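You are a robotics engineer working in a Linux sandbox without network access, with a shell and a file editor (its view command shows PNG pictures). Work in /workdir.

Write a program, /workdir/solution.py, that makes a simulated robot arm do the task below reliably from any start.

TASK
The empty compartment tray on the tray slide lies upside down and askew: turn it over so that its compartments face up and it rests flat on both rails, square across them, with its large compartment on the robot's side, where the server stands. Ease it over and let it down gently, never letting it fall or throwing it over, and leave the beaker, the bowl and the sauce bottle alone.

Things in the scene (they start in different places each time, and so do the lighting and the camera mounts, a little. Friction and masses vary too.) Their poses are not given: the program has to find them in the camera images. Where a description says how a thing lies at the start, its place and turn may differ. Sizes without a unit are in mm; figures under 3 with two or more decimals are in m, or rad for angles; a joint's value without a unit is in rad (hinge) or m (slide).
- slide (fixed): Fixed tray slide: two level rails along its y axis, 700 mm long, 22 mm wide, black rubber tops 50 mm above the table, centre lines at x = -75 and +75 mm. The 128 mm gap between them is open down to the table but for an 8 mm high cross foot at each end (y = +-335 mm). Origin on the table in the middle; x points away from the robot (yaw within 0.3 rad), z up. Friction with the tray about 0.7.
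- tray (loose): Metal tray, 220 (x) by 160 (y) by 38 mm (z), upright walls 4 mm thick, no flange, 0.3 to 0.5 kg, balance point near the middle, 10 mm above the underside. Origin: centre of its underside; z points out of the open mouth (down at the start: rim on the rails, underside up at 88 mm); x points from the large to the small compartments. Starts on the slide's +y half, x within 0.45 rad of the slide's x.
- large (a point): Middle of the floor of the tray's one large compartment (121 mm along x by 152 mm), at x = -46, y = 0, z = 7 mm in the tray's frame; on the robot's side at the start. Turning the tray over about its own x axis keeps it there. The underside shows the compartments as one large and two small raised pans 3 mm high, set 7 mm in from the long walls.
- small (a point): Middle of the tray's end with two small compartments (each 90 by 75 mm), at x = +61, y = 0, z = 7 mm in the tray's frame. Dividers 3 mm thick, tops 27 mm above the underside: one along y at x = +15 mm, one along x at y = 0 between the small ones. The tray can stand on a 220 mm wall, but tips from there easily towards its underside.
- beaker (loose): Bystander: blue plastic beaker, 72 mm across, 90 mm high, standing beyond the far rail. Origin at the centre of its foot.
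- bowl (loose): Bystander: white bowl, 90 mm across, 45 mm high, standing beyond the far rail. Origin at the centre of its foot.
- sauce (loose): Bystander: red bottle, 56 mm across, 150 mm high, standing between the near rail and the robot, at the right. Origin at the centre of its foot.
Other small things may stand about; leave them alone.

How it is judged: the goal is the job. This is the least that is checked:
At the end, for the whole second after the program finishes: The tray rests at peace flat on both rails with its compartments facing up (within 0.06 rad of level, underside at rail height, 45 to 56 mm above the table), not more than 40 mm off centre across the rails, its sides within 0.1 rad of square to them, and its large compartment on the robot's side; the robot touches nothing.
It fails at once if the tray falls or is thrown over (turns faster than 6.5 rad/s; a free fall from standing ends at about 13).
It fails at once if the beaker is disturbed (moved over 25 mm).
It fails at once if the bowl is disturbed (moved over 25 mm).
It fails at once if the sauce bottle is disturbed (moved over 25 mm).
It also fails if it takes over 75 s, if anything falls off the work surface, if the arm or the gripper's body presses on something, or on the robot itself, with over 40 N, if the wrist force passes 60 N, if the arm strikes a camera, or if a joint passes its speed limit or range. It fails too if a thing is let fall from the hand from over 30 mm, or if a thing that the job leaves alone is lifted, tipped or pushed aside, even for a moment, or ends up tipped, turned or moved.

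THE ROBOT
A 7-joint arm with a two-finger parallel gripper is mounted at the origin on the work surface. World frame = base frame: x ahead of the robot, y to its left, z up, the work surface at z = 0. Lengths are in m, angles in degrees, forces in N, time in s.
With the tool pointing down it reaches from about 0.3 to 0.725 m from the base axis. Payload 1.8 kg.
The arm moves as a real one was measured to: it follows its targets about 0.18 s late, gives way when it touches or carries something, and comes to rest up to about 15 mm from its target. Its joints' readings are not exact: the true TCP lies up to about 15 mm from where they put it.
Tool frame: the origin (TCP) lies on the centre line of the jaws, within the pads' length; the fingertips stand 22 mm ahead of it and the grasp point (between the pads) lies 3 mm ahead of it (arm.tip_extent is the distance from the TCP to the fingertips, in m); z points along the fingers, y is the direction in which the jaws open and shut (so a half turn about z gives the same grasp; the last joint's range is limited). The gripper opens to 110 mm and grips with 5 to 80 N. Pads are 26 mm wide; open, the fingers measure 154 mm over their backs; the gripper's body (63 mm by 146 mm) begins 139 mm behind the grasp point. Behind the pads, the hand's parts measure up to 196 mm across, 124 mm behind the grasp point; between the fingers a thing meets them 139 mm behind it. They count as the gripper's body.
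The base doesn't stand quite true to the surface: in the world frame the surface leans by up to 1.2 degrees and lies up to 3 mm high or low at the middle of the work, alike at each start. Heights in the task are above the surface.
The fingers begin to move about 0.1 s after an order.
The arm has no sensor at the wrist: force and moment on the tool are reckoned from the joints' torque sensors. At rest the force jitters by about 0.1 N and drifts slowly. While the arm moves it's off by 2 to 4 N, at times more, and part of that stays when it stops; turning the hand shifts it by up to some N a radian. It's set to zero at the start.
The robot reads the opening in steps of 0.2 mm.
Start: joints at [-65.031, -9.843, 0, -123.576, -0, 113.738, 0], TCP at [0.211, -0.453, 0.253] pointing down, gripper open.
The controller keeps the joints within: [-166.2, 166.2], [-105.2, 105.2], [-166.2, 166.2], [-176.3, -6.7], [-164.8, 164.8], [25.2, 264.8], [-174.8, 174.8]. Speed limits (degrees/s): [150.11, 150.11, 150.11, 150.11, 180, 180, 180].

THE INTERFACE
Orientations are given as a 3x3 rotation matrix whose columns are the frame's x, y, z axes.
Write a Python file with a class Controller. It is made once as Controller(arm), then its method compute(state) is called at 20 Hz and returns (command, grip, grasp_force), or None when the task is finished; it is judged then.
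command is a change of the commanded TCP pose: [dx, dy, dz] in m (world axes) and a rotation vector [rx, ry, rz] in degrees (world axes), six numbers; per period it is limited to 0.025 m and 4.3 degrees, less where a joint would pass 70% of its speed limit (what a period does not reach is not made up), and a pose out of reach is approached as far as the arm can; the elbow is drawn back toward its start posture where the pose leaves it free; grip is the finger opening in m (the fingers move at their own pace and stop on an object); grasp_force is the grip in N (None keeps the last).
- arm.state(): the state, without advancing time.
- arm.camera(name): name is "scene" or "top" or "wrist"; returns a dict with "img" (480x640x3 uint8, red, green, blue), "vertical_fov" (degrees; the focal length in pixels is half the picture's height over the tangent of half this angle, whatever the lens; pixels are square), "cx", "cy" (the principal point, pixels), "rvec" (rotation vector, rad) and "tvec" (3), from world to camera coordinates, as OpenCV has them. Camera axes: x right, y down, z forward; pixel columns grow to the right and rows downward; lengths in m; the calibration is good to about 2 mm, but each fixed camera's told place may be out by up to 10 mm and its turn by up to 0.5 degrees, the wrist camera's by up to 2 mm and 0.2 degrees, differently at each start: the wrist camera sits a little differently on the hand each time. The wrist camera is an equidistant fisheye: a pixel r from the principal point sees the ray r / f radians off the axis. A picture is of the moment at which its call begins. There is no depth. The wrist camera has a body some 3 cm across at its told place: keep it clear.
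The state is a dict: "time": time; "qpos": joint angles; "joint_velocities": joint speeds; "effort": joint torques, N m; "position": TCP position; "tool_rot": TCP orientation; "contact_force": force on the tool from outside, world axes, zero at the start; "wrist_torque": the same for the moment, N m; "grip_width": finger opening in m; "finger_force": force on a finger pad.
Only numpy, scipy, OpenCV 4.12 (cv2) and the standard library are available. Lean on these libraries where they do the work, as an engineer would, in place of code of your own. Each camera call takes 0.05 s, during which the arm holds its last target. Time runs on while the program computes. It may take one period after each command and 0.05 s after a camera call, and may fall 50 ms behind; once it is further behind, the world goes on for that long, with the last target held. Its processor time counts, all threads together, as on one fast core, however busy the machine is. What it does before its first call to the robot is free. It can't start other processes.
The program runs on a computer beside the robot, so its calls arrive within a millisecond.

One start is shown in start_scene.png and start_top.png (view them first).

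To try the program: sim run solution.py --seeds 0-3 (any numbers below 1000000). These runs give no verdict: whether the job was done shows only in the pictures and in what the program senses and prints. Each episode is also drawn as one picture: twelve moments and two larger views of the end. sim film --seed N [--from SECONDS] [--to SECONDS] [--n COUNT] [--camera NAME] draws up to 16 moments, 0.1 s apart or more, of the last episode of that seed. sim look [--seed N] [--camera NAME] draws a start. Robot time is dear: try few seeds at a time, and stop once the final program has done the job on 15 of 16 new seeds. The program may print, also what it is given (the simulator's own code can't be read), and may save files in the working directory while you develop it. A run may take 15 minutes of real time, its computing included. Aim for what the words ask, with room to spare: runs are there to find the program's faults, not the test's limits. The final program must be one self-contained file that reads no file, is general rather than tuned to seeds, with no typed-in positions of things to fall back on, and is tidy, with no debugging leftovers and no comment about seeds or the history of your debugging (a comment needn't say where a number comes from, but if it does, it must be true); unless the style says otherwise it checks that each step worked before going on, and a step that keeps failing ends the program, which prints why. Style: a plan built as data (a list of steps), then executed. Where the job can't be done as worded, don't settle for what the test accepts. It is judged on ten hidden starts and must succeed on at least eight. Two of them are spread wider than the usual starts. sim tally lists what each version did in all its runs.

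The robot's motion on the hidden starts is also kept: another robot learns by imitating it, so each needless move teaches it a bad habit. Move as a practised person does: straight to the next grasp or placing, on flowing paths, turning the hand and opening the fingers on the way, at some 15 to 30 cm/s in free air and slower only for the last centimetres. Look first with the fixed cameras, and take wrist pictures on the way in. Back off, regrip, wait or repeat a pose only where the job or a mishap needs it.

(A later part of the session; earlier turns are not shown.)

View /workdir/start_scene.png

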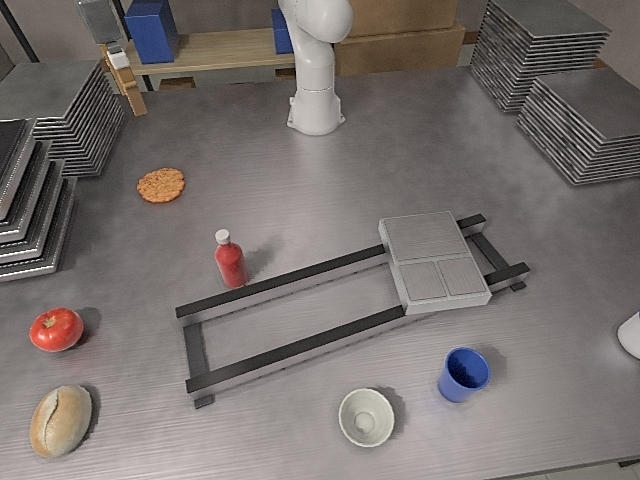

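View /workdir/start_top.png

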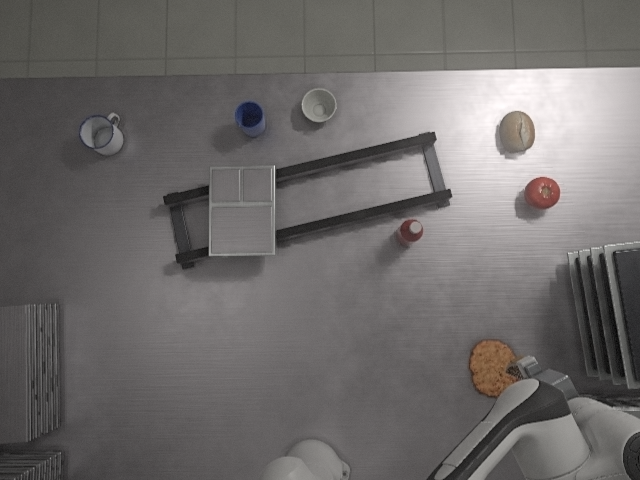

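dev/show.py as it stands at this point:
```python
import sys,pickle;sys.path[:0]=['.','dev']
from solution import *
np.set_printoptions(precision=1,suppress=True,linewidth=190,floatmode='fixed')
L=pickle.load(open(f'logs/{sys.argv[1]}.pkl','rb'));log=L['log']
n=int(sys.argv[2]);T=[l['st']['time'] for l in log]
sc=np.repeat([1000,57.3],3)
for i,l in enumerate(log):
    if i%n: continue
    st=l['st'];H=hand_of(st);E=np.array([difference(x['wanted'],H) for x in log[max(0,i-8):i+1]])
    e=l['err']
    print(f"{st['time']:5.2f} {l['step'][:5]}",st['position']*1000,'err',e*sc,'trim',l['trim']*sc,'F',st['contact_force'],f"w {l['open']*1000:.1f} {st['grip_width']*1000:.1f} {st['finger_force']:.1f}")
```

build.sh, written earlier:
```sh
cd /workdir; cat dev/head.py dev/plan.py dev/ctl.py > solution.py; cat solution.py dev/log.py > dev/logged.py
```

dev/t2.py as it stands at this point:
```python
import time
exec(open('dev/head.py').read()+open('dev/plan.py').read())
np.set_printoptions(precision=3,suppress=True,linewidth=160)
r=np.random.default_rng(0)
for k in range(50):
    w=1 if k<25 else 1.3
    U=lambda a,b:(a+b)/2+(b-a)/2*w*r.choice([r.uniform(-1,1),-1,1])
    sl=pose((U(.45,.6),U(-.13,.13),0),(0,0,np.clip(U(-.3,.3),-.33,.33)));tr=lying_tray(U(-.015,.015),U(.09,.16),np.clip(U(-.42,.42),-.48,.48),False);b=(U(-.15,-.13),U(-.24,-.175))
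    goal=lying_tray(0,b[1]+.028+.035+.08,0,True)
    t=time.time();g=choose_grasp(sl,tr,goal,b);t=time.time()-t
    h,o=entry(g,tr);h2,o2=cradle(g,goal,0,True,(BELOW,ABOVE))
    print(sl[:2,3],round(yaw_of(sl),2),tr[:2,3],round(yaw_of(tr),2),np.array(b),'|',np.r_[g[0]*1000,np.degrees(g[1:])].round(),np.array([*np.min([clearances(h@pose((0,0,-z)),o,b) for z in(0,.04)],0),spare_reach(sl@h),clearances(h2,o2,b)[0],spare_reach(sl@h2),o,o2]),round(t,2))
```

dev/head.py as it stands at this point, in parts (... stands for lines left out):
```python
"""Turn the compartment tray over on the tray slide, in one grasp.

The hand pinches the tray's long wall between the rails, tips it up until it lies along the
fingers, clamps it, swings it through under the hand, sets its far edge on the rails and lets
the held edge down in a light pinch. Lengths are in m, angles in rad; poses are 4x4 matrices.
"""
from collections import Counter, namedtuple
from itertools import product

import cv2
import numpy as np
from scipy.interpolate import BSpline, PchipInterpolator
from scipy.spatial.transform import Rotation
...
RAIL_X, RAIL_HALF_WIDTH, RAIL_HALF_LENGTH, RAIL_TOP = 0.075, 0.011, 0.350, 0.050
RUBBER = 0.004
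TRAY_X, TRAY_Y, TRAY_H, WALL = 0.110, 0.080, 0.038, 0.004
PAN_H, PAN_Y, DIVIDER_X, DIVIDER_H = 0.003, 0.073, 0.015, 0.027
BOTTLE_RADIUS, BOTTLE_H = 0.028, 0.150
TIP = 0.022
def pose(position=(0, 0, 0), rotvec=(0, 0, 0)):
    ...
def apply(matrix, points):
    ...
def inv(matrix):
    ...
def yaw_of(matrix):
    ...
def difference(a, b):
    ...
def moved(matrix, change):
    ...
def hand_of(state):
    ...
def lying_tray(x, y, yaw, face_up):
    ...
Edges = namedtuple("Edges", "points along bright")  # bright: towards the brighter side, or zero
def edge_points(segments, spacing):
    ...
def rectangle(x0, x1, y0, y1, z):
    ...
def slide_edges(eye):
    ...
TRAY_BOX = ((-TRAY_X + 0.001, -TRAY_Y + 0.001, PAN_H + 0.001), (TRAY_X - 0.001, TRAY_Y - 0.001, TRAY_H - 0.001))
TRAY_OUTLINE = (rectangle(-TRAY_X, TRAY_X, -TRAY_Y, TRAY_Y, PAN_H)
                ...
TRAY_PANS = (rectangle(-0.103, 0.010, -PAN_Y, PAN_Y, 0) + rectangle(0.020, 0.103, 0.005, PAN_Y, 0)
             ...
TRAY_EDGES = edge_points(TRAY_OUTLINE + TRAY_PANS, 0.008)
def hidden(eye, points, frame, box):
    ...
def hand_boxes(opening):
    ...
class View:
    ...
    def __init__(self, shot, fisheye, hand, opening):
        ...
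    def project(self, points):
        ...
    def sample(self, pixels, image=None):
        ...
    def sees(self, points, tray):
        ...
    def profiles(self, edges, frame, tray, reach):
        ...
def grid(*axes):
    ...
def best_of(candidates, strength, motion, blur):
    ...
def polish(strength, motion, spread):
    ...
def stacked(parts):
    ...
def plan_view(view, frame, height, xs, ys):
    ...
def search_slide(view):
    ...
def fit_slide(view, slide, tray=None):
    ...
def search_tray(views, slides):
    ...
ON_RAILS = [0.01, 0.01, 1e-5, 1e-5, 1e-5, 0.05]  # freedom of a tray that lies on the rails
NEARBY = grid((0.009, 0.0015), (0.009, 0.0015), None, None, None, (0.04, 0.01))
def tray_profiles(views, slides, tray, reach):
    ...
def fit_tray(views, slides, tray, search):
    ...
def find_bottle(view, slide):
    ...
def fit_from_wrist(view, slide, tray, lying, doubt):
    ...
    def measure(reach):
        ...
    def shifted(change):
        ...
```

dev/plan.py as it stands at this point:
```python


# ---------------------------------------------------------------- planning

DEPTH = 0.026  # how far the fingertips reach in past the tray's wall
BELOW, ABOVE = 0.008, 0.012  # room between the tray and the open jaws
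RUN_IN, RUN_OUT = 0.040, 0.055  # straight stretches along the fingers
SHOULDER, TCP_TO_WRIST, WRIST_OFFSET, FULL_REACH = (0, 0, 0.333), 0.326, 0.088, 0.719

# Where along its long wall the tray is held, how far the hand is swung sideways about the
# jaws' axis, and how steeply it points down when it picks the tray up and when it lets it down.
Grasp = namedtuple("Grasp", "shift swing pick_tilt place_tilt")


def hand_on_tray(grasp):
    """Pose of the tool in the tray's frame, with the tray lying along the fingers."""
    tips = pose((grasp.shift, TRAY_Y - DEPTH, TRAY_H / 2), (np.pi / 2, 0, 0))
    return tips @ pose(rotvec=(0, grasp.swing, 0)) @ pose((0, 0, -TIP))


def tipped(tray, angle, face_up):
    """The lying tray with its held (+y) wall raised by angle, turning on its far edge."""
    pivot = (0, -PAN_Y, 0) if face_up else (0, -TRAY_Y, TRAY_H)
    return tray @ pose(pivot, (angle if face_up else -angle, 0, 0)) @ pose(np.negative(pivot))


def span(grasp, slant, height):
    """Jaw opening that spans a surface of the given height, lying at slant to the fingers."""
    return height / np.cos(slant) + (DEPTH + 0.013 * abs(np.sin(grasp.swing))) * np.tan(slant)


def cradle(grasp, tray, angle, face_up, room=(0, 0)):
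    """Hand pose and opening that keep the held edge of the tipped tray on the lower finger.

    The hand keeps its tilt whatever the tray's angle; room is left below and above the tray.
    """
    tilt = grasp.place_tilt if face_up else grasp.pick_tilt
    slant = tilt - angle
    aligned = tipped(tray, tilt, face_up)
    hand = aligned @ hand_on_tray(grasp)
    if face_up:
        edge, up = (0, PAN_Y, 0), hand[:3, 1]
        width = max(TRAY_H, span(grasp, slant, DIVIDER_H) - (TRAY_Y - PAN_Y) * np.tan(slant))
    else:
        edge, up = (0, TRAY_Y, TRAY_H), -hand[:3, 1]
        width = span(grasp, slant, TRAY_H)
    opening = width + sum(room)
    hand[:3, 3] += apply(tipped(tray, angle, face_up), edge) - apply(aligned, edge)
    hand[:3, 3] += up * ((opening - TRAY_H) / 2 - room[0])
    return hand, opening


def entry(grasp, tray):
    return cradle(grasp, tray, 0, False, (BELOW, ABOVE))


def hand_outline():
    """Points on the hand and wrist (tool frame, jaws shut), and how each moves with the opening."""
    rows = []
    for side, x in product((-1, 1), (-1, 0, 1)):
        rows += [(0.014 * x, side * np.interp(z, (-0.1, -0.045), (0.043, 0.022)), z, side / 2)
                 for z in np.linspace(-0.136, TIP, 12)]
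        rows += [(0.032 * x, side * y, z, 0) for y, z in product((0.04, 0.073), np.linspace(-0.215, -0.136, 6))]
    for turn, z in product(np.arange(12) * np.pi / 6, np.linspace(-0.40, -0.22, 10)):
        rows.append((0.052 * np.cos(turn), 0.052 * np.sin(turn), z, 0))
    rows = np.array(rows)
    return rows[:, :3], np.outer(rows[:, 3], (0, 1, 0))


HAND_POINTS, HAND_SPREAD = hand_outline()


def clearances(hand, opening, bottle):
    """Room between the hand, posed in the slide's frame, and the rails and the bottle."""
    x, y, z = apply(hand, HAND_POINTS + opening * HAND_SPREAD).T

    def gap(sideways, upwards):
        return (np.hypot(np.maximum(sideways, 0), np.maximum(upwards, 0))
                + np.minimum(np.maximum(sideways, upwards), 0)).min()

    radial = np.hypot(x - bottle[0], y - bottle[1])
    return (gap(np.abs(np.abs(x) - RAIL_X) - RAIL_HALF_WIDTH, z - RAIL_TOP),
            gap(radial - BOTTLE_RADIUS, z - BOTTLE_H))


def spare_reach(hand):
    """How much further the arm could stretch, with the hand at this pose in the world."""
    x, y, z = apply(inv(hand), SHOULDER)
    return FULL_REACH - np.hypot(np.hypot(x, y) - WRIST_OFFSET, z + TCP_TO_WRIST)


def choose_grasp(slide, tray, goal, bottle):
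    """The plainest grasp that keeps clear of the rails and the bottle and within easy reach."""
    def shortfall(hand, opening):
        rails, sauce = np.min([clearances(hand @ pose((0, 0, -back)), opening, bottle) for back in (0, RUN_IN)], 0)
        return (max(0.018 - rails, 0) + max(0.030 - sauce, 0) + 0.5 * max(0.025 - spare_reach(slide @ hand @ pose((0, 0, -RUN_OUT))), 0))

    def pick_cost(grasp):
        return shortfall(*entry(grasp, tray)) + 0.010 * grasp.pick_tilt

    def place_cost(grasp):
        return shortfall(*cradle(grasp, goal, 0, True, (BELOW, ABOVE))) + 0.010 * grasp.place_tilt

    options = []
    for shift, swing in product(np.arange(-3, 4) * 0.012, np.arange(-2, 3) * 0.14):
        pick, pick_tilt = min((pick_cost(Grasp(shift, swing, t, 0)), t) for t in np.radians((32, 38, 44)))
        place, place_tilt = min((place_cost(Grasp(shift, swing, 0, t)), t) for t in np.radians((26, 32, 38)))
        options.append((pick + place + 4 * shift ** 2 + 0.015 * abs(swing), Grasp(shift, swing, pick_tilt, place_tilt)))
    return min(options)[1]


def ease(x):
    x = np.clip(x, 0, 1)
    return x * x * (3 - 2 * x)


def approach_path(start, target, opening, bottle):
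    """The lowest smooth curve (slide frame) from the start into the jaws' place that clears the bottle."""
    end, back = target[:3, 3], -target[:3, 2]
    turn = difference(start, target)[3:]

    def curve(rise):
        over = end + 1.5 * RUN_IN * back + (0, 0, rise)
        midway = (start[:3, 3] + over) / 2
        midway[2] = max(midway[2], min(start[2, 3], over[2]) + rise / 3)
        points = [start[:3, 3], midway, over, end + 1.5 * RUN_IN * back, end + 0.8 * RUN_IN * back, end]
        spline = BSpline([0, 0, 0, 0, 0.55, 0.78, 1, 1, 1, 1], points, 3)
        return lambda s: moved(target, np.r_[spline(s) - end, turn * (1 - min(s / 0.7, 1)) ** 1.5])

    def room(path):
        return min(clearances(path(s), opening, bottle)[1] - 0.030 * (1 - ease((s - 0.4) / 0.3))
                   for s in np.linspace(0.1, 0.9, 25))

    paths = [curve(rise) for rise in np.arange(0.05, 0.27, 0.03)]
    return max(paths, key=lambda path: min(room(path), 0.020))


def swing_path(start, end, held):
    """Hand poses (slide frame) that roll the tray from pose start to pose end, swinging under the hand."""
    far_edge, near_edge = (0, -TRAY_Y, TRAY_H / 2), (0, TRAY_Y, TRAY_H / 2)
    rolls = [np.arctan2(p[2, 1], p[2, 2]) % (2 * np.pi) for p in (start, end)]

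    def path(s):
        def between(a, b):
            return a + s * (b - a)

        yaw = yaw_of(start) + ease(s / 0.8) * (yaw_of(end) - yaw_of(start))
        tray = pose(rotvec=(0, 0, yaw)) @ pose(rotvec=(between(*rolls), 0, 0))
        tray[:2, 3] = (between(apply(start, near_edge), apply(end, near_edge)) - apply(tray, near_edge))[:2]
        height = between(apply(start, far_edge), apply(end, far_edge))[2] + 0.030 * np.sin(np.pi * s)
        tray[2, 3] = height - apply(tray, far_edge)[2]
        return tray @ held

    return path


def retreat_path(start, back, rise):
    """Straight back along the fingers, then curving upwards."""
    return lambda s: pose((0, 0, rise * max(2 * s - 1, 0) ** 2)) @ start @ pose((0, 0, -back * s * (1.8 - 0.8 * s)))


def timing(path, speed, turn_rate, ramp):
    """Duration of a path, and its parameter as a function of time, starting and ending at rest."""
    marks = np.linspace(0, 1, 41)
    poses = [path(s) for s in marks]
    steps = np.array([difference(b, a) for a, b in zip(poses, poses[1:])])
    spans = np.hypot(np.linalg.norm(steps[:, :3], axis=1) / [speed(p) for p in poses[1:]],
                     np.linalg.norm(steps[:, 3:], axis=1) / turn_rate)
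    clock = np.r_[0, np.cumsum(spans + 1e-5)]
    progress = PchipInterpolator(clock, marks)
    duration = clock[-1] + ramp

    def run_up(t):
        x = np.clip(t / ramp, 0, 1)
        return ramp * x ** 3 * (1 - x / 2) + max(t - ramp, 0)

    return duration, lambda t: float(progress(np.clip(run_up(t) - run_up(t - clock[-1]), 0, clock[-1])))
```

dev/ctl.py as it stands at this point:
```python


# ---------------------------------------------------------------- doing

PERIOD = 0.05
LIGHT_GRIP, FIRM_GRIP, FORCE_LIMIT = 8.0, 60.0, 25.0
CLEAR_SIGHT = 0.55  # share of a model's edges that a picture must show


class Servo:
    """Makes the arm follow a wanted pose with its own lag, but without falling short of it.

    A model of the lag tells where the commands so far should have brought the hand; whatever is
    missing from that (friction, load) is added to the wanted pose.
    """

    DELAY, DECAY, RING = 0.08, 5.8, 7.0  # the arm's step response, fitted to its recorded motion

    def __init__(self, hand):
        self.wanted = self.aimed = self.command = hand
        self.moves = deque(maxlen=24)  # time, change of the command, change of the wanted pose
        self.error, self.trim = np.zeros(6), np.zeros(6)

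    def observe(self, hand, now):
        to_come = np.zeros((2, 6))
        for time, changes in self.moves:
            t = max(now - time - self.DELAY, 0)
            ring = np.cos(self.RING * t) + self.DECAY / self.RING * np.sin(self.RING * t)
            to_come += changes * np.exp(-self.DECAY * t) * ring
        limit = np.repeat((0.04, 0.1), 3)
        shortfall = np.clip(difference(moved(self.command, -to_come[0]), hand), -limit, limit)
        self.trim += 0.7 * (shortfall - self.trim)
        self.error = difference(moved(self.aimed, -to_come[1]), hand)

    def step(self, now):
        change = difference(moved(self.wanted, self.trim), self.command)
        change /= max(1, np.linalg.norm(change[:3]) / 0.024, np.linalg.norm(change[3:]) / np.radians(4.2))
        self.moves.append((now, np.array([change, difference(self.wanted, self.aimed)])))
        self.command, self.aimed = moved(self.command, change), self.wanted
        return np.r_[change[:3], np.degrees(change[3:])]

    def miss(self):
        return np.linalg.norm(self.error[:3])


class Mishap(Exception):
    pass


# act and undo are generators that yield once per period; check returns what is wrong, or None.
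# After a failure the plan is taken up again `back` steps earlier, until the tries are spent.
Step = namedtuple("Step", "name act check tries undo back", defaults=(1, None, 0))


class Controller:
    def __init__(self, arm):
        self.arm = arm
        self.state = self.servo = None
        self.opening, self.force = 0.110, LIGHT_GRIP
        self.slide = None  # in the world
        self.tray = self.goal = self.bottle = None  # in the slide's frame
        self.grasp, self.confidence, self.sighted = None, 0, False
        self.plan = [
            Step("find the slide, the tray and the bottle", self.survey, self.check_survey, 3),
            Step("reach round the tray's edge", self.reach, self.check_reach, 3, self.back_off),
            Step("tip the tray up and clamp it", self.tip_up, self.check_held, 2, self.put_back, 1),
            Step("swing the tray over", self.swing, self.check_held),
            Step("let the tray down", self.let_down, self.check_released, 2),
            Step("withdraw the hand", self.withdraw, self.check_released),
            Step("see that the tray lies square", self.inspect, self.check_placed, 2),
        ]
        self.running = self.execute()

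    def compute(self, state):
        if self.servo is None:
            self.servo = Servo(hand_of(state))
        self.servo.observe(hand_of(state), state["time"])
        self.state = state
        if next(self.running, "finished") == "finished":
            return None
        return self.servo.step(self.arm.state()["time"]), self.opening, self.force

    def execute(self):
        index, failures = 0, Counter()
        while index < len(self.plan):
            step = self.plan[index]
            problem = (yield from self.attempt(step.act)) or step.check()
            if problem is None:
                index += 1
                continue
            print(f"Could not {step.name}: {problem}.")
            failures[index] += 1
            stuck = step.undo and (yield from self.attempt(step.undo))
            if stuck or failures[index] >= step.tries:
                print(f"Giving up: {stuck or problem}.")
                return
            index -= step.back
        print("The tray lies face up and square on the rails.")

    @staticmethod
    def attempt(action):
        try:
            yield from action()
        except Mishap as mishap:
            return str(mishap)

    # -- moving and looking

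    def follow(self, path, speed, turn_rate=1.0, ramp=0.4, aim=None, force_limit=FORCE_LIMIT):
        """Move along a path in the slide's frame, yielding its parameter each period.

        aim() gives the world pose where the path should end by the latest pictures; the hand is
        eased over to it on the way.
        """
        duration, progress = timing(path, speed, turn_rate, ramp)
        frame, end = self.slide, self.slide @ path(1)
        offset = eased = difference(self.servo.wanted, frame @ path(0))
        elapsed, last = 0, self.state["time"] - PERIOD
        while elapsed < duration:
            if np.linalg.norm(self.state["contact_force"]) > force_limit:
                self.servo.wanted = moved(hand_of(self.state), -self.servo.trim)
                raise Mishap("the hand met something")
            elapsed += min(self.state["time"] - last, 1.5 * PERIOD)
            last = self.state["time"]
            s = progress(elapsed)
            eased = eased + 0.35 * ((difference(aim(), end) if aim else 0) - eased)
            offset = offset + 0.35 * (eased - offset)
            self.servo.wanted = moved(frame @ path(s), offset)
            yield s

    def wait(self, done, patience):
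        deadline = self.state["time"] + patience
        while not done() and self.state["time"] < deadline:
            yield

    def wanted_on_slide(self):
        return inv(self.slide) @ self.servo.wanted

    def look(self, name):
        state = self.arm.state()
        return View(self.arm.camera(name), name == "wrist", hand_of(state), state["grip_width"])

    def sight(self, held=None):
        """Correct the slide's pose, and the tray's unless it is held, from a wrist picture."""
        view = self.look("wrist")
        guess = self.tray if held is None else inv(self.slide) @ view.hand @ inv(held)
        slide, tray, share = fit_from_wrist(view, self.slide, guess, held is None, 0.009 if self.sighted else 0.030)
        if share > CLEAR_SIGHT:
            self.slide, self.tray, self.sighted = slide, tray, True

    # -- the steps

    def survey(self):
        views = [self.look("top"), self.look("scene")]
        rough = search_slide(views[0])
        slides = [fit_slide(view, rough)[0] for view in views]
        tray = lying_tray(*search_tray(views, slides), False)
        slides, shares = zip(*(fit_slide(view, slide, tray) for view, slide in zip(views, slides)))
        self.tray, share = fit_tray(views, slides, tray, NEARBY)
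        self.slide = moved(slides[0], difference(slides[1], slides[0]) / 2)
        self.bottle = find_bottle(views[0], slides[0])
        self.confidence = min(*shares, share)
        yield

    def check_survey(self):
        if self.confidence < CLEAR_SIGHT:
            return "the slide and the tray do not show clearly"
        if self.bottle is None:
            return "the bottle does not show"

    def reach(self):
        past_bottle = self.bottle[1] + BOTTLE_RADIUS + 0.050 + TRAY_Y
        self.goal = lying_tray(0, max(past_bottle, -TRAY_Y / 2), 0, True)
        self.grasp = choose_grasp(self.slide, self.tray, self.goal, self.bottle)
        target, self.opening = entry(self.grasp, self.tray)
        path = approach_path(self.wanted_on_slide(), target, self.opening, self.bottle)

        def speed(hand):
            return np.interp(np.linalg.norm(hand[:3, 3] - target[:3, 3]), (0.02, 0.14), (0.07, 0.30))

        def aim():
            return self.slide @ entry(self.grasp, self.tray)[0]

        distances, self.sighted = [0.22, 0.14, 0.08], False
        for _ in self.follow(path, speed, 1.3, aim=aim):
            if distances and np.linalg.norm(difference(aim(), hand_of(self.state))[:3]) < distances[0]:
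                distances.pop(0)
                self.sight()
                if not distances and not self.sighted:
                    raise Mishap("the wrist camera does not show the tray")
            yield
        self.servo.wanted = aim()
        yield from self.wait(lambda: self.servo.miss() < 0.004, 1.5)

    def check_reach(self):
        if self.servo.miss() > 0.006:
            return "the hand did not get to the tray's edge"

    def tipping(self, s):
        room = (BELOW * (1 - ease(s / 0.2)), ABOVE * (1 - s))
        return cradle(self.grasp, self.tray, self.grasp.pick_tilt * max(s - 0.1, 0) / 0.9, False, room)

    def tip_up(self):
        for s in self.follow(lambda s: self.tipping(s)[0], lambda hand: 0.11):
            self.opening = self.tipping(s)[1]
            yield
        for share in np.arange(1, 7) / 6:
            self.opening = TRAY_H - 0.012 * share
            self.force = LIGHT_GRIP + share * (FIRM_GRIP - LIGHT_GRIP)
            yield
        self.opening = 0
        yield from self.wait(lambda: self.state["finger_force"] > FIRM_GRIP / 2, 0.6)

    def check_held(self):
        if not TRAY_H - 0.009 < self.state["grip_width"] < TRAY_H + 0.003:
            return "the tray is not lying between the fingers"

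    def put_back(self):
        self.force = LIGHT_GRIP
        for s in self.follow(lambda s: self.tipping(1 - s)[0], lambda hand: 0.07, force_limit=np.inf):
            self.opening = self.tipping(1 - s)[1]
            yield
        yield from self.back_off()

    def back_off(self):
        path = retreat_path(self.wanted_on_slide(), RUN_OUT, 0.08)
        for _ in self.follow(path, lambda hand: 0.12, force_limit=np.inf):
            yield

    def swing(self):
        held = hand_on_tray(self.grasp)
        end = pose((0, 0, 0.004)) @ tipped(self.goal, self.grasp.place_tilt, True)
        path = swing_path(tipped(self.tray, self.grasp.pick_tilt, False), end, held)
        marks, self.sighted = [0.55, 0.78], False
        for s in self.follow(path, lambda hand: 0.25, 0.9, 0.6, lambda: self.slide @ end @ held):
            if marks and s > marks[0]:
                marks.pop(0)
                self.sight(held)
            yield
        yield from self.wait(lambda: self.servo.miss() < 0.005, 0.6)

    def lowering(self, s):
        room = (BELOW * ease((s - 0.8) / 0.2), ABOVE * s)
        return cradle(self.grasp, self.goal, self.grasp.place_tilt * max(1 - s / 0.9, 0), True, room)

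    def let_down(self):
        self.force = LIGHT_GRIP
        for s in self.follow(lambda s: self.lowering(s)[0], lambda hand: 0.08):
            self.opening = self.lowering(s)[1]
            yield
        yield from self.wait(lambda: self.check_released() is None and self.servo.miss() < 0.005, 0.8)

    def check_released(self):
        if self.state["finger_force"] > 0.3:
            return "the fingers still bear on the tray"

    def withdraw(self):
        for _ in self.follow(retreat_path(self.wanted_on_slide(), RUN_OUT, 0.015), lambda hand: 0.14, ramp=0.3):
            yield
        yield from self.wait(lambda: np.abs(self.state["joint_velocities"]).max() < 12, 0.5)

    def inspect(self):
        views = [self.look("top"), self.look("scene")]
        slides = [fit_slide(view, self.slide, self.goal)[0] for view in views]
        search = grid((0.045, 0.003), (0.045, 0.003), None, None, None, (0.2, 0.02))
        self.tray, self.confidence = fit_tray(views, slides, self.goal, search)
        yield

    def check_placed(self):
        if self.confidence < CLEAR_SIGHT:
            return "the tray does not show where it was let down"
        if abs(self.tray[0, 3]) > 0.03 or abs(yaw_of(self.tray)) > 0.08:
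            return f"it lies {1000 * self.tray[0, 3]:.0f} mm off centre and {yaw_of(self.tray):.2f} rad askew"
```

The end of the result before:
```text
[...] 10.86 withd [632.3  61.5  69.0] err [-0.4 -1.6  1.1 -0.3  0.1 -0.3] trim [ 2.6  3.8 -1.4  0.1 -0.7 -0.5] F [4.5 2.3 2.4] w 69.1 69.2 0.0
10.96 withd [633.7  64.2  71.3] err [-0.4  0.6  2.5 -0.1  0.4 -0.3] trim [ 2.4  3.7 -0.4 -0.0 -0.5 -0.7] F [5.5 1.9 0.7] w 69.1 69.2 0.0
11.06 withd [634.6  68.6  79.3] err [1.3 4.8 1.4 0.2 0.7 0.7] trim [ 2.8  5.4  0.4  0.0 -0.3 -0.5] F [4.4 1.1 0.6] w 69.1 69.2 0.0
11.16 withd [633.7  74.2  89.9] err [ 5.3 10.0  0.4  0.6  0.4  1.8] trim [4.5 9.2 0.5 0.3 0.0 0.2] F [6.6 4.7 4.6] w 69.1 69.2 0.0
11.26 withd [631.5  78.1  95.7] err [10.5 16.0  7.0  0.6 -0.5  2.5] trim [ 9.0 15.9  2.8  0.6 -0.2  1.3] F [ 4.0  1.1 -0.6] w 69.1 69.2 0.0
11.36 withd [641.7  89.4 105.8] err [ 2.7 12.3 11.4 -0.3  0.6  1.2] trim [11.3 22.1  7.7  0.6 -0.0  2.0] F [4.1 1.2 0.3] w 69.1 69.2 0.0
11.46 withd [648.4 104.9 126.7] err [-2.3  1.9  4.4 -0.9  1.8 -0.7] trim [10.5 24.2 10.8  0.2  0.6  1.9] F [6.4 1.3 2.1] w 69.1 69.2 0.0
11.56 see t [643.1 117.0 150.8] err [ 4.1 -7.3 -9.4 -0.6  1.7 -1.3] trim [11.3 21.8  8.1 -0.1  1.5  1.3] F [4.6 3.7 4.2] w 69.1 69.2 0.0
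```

```bash
cd /workdir; python3 - <<'E'
h=open('dev/head.py').read().replace('import Counter,','import Counter, deque,');open('dev/head.py','w').write(h)
p=open('dev/plan.py').read()
p=p.replace('''    def curve(rise):
        over = end + 1.5 * RUN_IN * back + (0, 0, rise)''','''    def curve(rise, lead):
        over = end + lead * RUN_IN * back + (0, 0, rise)''').replace('paths = [curve(rise) for rise in np.arange(0.05, 0.27, 0.03)]','paths = [curve(rise, lead) for rise, lead in product(np.arange(0.04, 0.25, 0.04), (3, 1.5))]')
open('dev/plan.py','w').write(p)
c=open('dev/ctl.py').read().replace('(0.02, 0.14), (0.07, 0.30)','(0.03, 0.17), (0.07, 0.30)');open('dev/ctl.py','w').write(c)
E
sh dev/build.sh; sim run dev/logged.py --seeds 7 && python3 dev/show.py $(basename -- $(ls -t logs/*|head -1) .pkl) 3
```

```text
seed 7: ran (12.54 s, 0.14 s of it while the program computed)
  peaks (forces smoothed over 0.04 s; joint_speed as a share of its limit): {'wrist_N': 4.98, 'joint_speed': 0.29}
  printed:
    0.00 find the  w=0.1106 F=[0. 0. 0.]
    0.29 reach rou w=0.1106 F=[-0.1  0.2  0.2]
      2.59 sight [ 0.0033 -0.0155 -0.0019 -0.0093  0.0047 -0.0175] True 0.083
      2.99 sight [ 0.0006  0.0022  0.0001 -0.0013 -0.0046 -0.0044] True 0.053
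      3.39 sight [ 0.0003  0.0013  0.0001 -0.0012  0.0034  0.0039] True 0.045
    4.34 tip the t w=0.0885 F=[-3.1 -1.1  1.6]
    5.89 swing the w=0.0344 F=[-0.8 -3.   2.2]
      7.54 sight [ 0.0073  0.0012  0.0052  0.0023 -0.0086 -0.0066] True 0.029
      8.09 sight [ 0.0021  0.0004 -0.0002  0.0029 -0.0032  0.0051] True 0.046
    9.09 let the t w=0.0342 F=[-2.2  2.6 -9. ]
    10.29 withdraw  w=0.0559 F=[-1.9  1.9 -3.3]
    11.09 see that  w=0.0593 F=[-2.   2.1 -3.4]
    The tray lies face up and square on the rails.
    log -0.0464 [-0.012  0.     0.663  0.454] slide [ 0.5878 -0.0713  0.0007 -0.0018 -0.0006 -0.1724] 
      start [-0.0052  0.155 ] 0.291 FINAL [ 0.0015 -0.012 ] -0.026 0.99 bottle [-0.1427 -0.2113]
seed 7 drawn, picture: /workdir/pics/film_12_7.png
1 run
 0.00 find  [ 211.2 -453.6  254.0] err [0.0 0.0 0.0 0.0 0.0 0.0] trim [ 0.1  0.3 -0.8 -0.3  1.9 -0.4] F [0.0 0.0 0.0] w 110.0 110.6 0.0
 0.39 reach [ 211.2 -453.6  254.0] err [-0.0  0.0 -0.0  0.0  0.0  0.0] trim [ 0.1  0.3 -0.8 -0.3  1.9 -0.4] F [-0.1  0.2  0.1] w 88.5 110.2 0.0
 0.54 reach [ 211.7 -453.4  254.0] err [ 0.3  0.6  0.2  0.1 -0.0  0.0] trim [ 0.1  0.3 -0.8 -0.3  1.9 -0.4] F [-0.2 -0.1  0.2] w 88.5 90.0 0.0
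 0.69 reach [ 218.5 -446.4  253.2] err [ 0.7  0.9  2.4  0.2 -0.5  0.2] trim [ 0.1  0.3 -0.8 -0.3  1.9 -0.4] F [-0.3 -1.0 -0.1] w 88.5 88.6 0.0
 0.84 reach [ 241.5 -423.5  253.6] err [-2.8 -2.4  5.6 -0.2 -0.5  0.3] trim [ 0.1  0.3 -0.8 -0.3  1.9 -0.4] F [-0.7 -0.3 -0.3] w 88.5 88.5 0.0
 0.99 reach [ 270.5 -395.4  260.2] err [-4.0 -2.5  3.6 -0.0 -0.4  0.3] trim [ 0.1  0.3 -0.8 -0.3  1.9 -0.4] F [0.1 0.9 1.0] w 88.5 88.5 0.0
 1.14 reach [ 296.9 -367.3  268.1] err [-0.9 -0.8 -0.2  0.4 -0.3  0.4] trim [ 0.1  0.3 -0.8 -0.3  1.9 -0.4] F [-0.7  0.9  0.7] w 88.5 88.5 0.0
 1.29 reach [ 322.2 -337.6  273.7] err [ 2.6 -1.4 -2.7  0.5 -0.0  0.3] trim [ 0.1  0.3 -0.8 -0.3  1.9 -0.4] F [-1.3 -1.3  1.6] w 88.5 88.5 0.0
 1.44 reach [ 348.7 -307.7  277.0] err [ 4.0 -2.9 -3.8  0.6  0.2  0.2] trim [ 0.1  0.3 -0.8 -0.3  1.9 -0.4] F [-1.6  0.8  1.5] w 88.5 88.5 0.0
 1.59 reach [ 377.5 -279.8  276.5] err [ 3.0 -2.5 -2.3  0.5  0.2  0.0] trim [ 0.1  0.3 -0.8 -0.3  1.9 -0.4] F [-1.3 -1.0  0.9] w 88.5 88.5 0.0
 1.74 reach [ 406.4 -253.2  273.3] err [ 1.6 -0.8  0.8  0.3  0.0 -0.0] trim [ 0.1  0.3 -0.8 -0.3  1.9 -0.4] F [-0.7 -1.0  2.3] w 88.5 88.5 0.0
 1.89 reach [ 434.5 -226.2  270.2] err [ 0.7  0.5  2.6  0.1 -0.1 -0.1] trim [ 0.1  0.3 -0.8 -0.3  1.9 -0.4] F [-1.3 -0.5  1.1] w 88.5 88.5 0.0
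 2.04 reach [ 461.9 -198.3  267.8] err [ 0.3  0.7  2.1  0.1 -0.1 -0.1] trim [ 0.1  0.3 -0.8 -0.3  1.9 -0.4] F [-2.1  0.1  0.7] w 88.5 88.5 0.0
 2.19 reach [ 487.9 -169.8  264.3] err [ 0.6  0.3  0.7  0.2 -0.1 -0.1] trim [ 0.1  0.3 -0.8 -0.3  1.9 -0.4] F [-1.9 -1.4  2.5] w 88.5 88.5 0.0
 2.34 reach [ 512.8 -141.8  257.7] err [ 1.2  0.0  0.2  0.3 -0.1 -0.1] trim [ 0.1  0.3 -0.8 -0.3  1.9 -0.4] F [-2.2 -0.1  2.1] w 88.5 88.5 0.0
 2.49 reach [ 536.6 -114.5  247.1] err [ 1.8  0.2  0.8  0.3 -0.1 -0.1] trim [ 0.1  0.3 -0.8 -0.3  1.9 -0.4] F [-1.6 -0.5  3.0] w 88.5 88.5 0.0
 2.69 reach [565.2 -79.9 226.1] err [ 2.3  0.8  2.0  0.4 -0.2 -0.1] trim [ 0.1  0.3 -0.8 -0.3  1.9 -0.4] F [-0.3 -0.2  2.5] w 88.5 88.5 0.0
 2.84 reach [580.1 -60.9 207.0] err [ 2.4  2.0  3.6  0.4 -0.3 -0.1] trim [ 0.1  0.3 -0.8 -0.3  1.9 -0.4] F [-1.4 -0.9  2.3] w 88.5 88.5 0.0
 2.99 reach [591.8 -46.5 183.3] err [ 1.7  2.8  2.3  0.4 -0.2 -0.1] trim [ 0.1  0.3 -0.8 -0.3  1.9 -0.4] F [-1.5 -1.2  1.5] w 88.5 88.5 0.0
 3.19 reach [597.6 -35.7 151.2] err [ 2.2  2.3  0.8 -0.4 -0.7  0.2] trim [ 0.1  0.3 -0.8 -0.3  1.9 -0.4] F [-2.6 -1.7  2.3] w 88.5 88.5 0.0
 3.34 reach [600.8 -30.4 132.7] err [-0.9  3.1 -1.6 -0.7 -0.2 -0.2] trim [ 0.1  0.3 -0.8 -0.3  1.9 -0.4] F [-3.2 -2.6  1.2] w 88.5 88.5 0.0
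 3.54 reach [606.3 -19.9 115.4] err [-8.1  3.0 -6.4 -0.5  0.4 -0.8] trim [ 0.1  0.3 -0.8 -0.3  1.9 -0.4] F [-3.2 -1.7  1.5] w 88.5 88.5 0.0
 3.69 reach [605.5  -9.9 103.7] err [-8.3  0.8 -4.7 -0.5  0.4 -0.8] trim [ 0.1  0.3 -0.8 -0.3  1.9 -0.4] F [-2.6 -2.6  1.7] w 88.5 88.5 0.0
 3.84 reach [601.5   0.2  89.9] err [-5.3 -0.5  1.0 -0.5  0.1 -0.5] trim [ 0.1  0.3 -0.8 -0.3  1.9 -0.4] F [-3.0 -0.8  0.6] w 88.5 88.5 0.0
 3.99 reach [597.7   8.7  80.9] err [-2.3 -0.4  3.3 -0.5 -0.0 -0.2] trim [ 0.1  0.3 -0.8 -0.3  1.9 -0.4] F [-2.0 -0.8  0.5] w 88.5 88.5 0.0
 4.14 reach [595.3  16.3  77.0] err [-0.9  0.2  1.1 -0.3  0.0  0.0] trim [ 0.1  0.3 -0.8 -0.3  1.9 -0.4] F [-3.8 -2.1  1.7] w 88.5 88.5 0.0
 4.29 reach [593.3  22.4  74.9] err [ 0.3  0.5 -1.6  0.0  0.0  0.0] trim [ 0.1  0.3 -0.8 -0.3  1.9 -0.4] F [-2.0 -1.8  2.3] w 88.5 88.5 0.0
 4.44 tip t [592.0  25.0  73.2] err [ 1.2  0.6 -2.1  0.2 -0.0 -0.0] trim [ 0.1  0.3 -0.8 -0.3  1.9 -0.4] F [-1.7 -1.1  1.7] w 82.4 88.5 0.0
 4.59 tip t [591.9  25.5  72.6] err [ 1.4  0.6 -1.2  0.1 -0.0  0.1] trim [ 0.1  0.3 -0.8 -0.3  1.9 -0.4] F [-2.3 -0.6  1.6] w 73.1 83.9 0.0
 4.74 tip t [593.2  25.2  75.0] err [0.0 0.8 0.7 0.2 0.2 0.2] trim [ 0.1  0.3 -0.8 -0.3  1.9 -0.4] F [-2.8 -1.5  1.2] w 63.5 75.0 0.0
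 4.89 tip t [595.5  23.9  82.4] err [-2.0  1.9  4.7  0.5  0.8  0.1] trim [ 0.1  0.3 -0.8 -0.3  1.9 -0.4] F [-3.2 -3.0 -0.9] w 55.3 65.2 1.1
 5.04 tip t [595.5  24.3  97.7] err [-1.9  2.2  5.7  0.5  1.3 -0.5] trim [ 0.1  0.3 -0.8 -0.3  1.9 -0.4] F [-2.1 -4.1 -0.7] w 48.3 56.7 1.2
 5.19 tip t [595.3  27.8 119.1] err [-1.9  1.9  1.1  0.2  1.1 -0.5] trim [ 0.1  0.3 -0.8 -0.3  1.9 -0.4] F [-3.7 -2.6 -0.8] w 42.5 49.5 0.8
 5.34 tip t [594.6  35.5 138.6] err [-1.7  0.3 -2.7 -0.1  0.7 -0.3] trim [ 0.1  0.3 -0.8 -0.3  1.9 -0.4] F [-2.1 -2.7  0.6] w 38.9 43.5 0.8
 5.49 tip t [593.8  42.8 150.9] err [-1.5  0.3 -2.2  0.0  0.5 -0.2] trim [ 0.1  0.3 -0.8 -0.3  1.9 -0.4] F [-3.7 -1.7 -0.0] w 38.0 39.5 0.7
 5.64 tip t [593.1  46.8 156.4] err [-1.3  1.4 -0.6  0.1  0.3  0.0] trim [ 0.1  0.3 -0.8 -0.3  1.9 -0.4] F [-0.9 -3.0  0.8] w 34.0 38.2 0.6
 5.79 tip t [592.9  48.3 157.8] err [-1.2  1.5 -0.5 -0.0  0.2  0.2] trim [ 0.1  0.3 -0.8 -0.3  1.9 -0.4] F [-1.2 -3.4  3.4] w 28.0 35.3 31.3
 5.94 swing [592.5  49.3 158.6] err [-0.8  0.1 -1.9 -0.3  0.1  0.2] trim [ 0.1  0.3 -0.8 -0.3  1.9 -0.4] F [-1.0 -3.4  2.3] w 0.0 34.4 60.1
 6.09 swing [592.5  49.3 158.6] err [-0.8 -0.3 -2.4 -0.3  0.1  0.2] trim [ 0.1  0.3 -0.8 -0.3  1.9 -0.4] F [-1.0 -3.4  2.4] w 0.0 34.4 60.1
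 6.24 swing [592.4  50.2 159.5] err [-0.7 -1.7 -2.0 -0.7 -0.0  0.2] trim [ 0.1  0.3 -0.8 -0.3  1.9 -0.4] F [-1.8 -3.6 -0.5] w 0.0 34.2 60.1
 6.39 swing [591.5  52.1 163.0] err [-0.2 -5.4  0.5 -1.2 -0.4  0.1] trim [ 0.1  0.3 -0.8 -0.3  1.9 -0.4] F [-2.8 -0.1 -2.1] w 0.0 34.2 60.2
 6.54 swing [591.2  50.3 173.2] err [-0.5 -7.5  2.6 -0.9 -0.6 -0.5] trim [ 0.1  0.3 -0.8 -0.3  1.9 -0.4] F [-2.3  0.6 -3.3] w 0.0 34.2 60.2
 6.69 swing [591.1  40.7 191.1] err [-1.4 -3.6  1.0  0.2 -0.6 -0.6] trim [ 0.1  0.3 -0.8 -0.3  1.9 -0.4] F [-2.4  0.6 -4.6] w 0.0 34.0 60.2
 6.84 swing [588.8  30.9 211.7] err [-0.2 -0.1 -3.0  0.5 -0.5 -0.2] trim [ 0.1  0.3 -0.8 -0.3  1.9 -0.4] F [-2.1  0.3 -3.1] w 0.0 34.0 60.2
 6.99 swing [584.8  24.8 226.6] err [ 2.6 -0.4 -3.7  0.2 -0.5 -0.1] trim [ 0.1  0.3 -0.8 -0.3  1.9 -0.4] F [-3.4 -0.4 -2.0] w 0.0 34.0 60.2
 7.14 swing [581.6  19.4 233.8] err [ 4.7 -1.5  0.3  0.1 -0.8 -0.1] trim [ 0.1  0.3 -0.8 -0.3  1.9 -0.4] F [-2.7  2.0 -3.5] w 0.0 34.2 60.2
 7.29 swing [580.3  13.5 238.4] err [ 4.7 -2.0  3.8  0.0 -0.9 -0.0] trim [ 0.1  0.3 -0.8 -0.3  1.9 -0.4] F [-2.8  2.4 -2.9] w 0.0 34.2 60.2
 7.44 swing [579.6   6.2 242.4] err [ 4.0 -1.3  4.5 -0.1 -0.8  0.1] trim [ 0.1  0.3 -0.8 -0.3  1.9 -0.4] F [-2.0  2.2 -4.4] w 0.0 34.2 60.1
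 7.64 swing [579.8  -3.0 244.3] err [ 1.9 -1.0  3.2 -0.3  0.2  0.1] trim [ 0.1  0.3 -0.8 -0.3  1.9 -0.4] F [-0.9  2.3 -4.1] w 0.0 34.2 60.1
 7.79 swing [575.2  -7.9 243.6] err [ 5.3 -1.8  0.9 -0.5  0.5  0.1] trim [ 0.1  0.3 -0.8 -0.3  1.9 -0.4] F [-2.8  2.7 -3.1] w 0.0 34.2 60.1
 7.94 swing [570.6 -17.4 238.3] err [10.1  1.5  0.5  0.2 -0.0  0.1] trim [ 0.1  0.3 -0.8 -0.3  1.9 -0.4] F [-3.4  2.1 -3.8] w 0.0 34.2 60.1
 8.09 swing [575.2 -22.2 228.0] err [ 6.6 -0.1  2.2 -0.5 -0.0 -0.0] trim [ 0.1  0.3 -0.8 -0.3  1.9 -0.4] F [-3.6  2.9 -4.8] w 0.0 34.2 60.1
 8.29 swing [582.3 -28.2 208.8] err [-0.4 -1.9  6.4 -1.4 -0.0  0.1] trim [ 0.1  0.3 -0.8 -0.3  1.9 -0.4] F [-1.5  1.0 -5.4] w 0.0 34.2 60.2
 8.44 swing [582.6 -37.8 195.9] err [-1.4  1.8  4.9 -0.6 -0.2  0.3] trim [ 0.1  0.3 -0.8 -0.3  1.9 -0.4] F [-1.3  2.0 -5.3] w 0.0 34.2 60.2
 8.59 swing [581.4 -43.2 179.0] err [-0.9  0.9  3.9 -0.5 -0.2  0.5] trim [ 0.1  0.3 -0.8 -0.3  1.9 -0.4] F [-1.7  2.1 -5.3] w 0.0 34.2 60.1
 8.74 swing [580.1 -47.1 160.3] err [-0.4 -1.3  3.9 -0.9 -0.0  0.4] trim [ 0.1  0.3 -0.8 -0.3  1.9 -0.4] F [-1.7  2.5 -7.8] w 0.0 34.2 60.1
 8.89 swing [579.4 -52.3 145.9] err [-0.6 -1.0  2.6 -0.8  0.1  0.3] trim [ 0.1  0.3 -0.8 -0.3  1.9 -0.4] F [-1.9  2.4 -7.7] w 0.0 34.2 60.2
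 9.04 swing [580.2 -55.3 138.7] err [-2.0 -0.7  0.4 -0.7  0.3  0.2] trim [ 0.1  0.3 -0.8 -0.3  1.9 -0.4] F [-2.2  3.6 -8.0] w 0.0 34.2 60.1
 9.19 let t [581.2 -57.1 139.0] err [-3.2  0.2 -3.0 -0.2  0.5  0.2] trim [ 0.1  0.3 -0.8 -0.3  1.9 -0.4] F [-2.7  2.6 -7.0] w 38.2 36.5 8.0
 9.34 let t [582.3 -58.3 142.9] err [-4.3  1.7 -7.6  0.8  0.7  0.0] trim [ 0.1  0.3 -0.8 -0.3  1.9 -0.4] F [-3.0  1.4 -7.2] w 39.5 38.2 3.0
 9.49 let t [582.1 -58.0 142.7] err [ -3.8   2.8 -10.9   1.6   0.6  -0.2] trim [ 0.1  0.3 -0.8 -0.3  1.9 -0.4] F [-2.5  3.1 -3.4] w 41.5 39.3 1.0
 9.64 let t [580.6 -53.8 132.3] err [-1.7  1.7 -9.2  1.4  0.1 -0.5] trim [ 0.1  0.3 -0.8 -0.3  1.9 -0.4] F [-1.8  2.1 -3.4] w 43.7 41.2 1.0
 9.79 let t [579.2 -49.0 115.1] err [ 0.3  0.4 -3.9  0.7 -0.2 -0.5] trim [ 0.1  0.3 -0.8 -0.3  1.9 -0.4] F [-1.8  2.9 -5.3] w 45.8 43.3 1.1
 9.94 let t [578.8 -46.4  99.2] err [ 1.1  0.5 -0.4  0.3 -0.3 -0.2] trim [ 0.1  0.3 -0.8 -0.3  1.9 -0.4] F [-1.4  3.8 -4.9] w 48.0 45.4 1.2
10.09 let t [579.0 -45.1  85.9] err [ 1.2  0.7  0.8  0.0 -0.3 -0.0] trim [ 0.1  0.3 -0.8 -0.3  1.9 -0.4] F [-3.4  3.3 -5.6] w 54.4 47.6 1.2
10.24 let t [579.0 -46.0  77.4] err [ 1.3  2.1 -0.9  0.2 -0.3  0.2] trim [ 0.1  0.3 -0.8 -0.3  1.9 -0.4] F [-1.9  2.3 -4.8] w 59.3 53.3 0.0
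10.39 withd [580.3 -47.3  76.9] err [ 0.0  3.8 -5.5  0.7 -0.1  0.2] trim [ 0.1  0.3 -0.8 -0.3  1.9 -0.4] F [-2.8  1.3 -3.8] w 59.3 58.8 0.0
10.54 withd [581.4 -43.7  76.3] err [-0.8  1.3 -5.4  0.3  0.3  0.3] trim [ 0.1  0.3 -0.8 -0.3  1.9 -0.4] F [-2.4  1.4 -4.3] w 59.3 59.3 0.0
10.69 withd [583.6 -33.4  76.8] err [-1.8 -1.9 -1.8 -0.2  0.8  0.2] trim [ 0.1  0.3 -0.8 -0.3  1.9 -0.4] F [-2.4  0.5 -3.0] w 59.3 59.3 0.0
10.84 withd [586.3 -16.9  82.2] err [-1.7 -2.7  0.9 -0.3  1.4  0.1] trim [ 0.1  0.3 -0.8 -0.3  1.9 -0.4] F [-2.4  1.3 -4.0] w 59.3 59.3 0.0
10.99 withd [587.3  -1.5  94.5] err [ 0.1 -1.2  0.4  0.1  1.1  0.0] trim [ 0.1  0.3 -0.8 -0.3  1.9 -0.4] F [-2.2  2.5 -4.5] w 59.3 59.3 0.0
11.24 see t [590.4   6.1 108.8] err [-1.2  1.2  1.9  0.0  0.6  0.0] trim [ 0.1  0.3 -0.8 -0.3  1.9 -0.4] F [-1.8  2.1 -3.6] w 59.3 59.3 0.0
```

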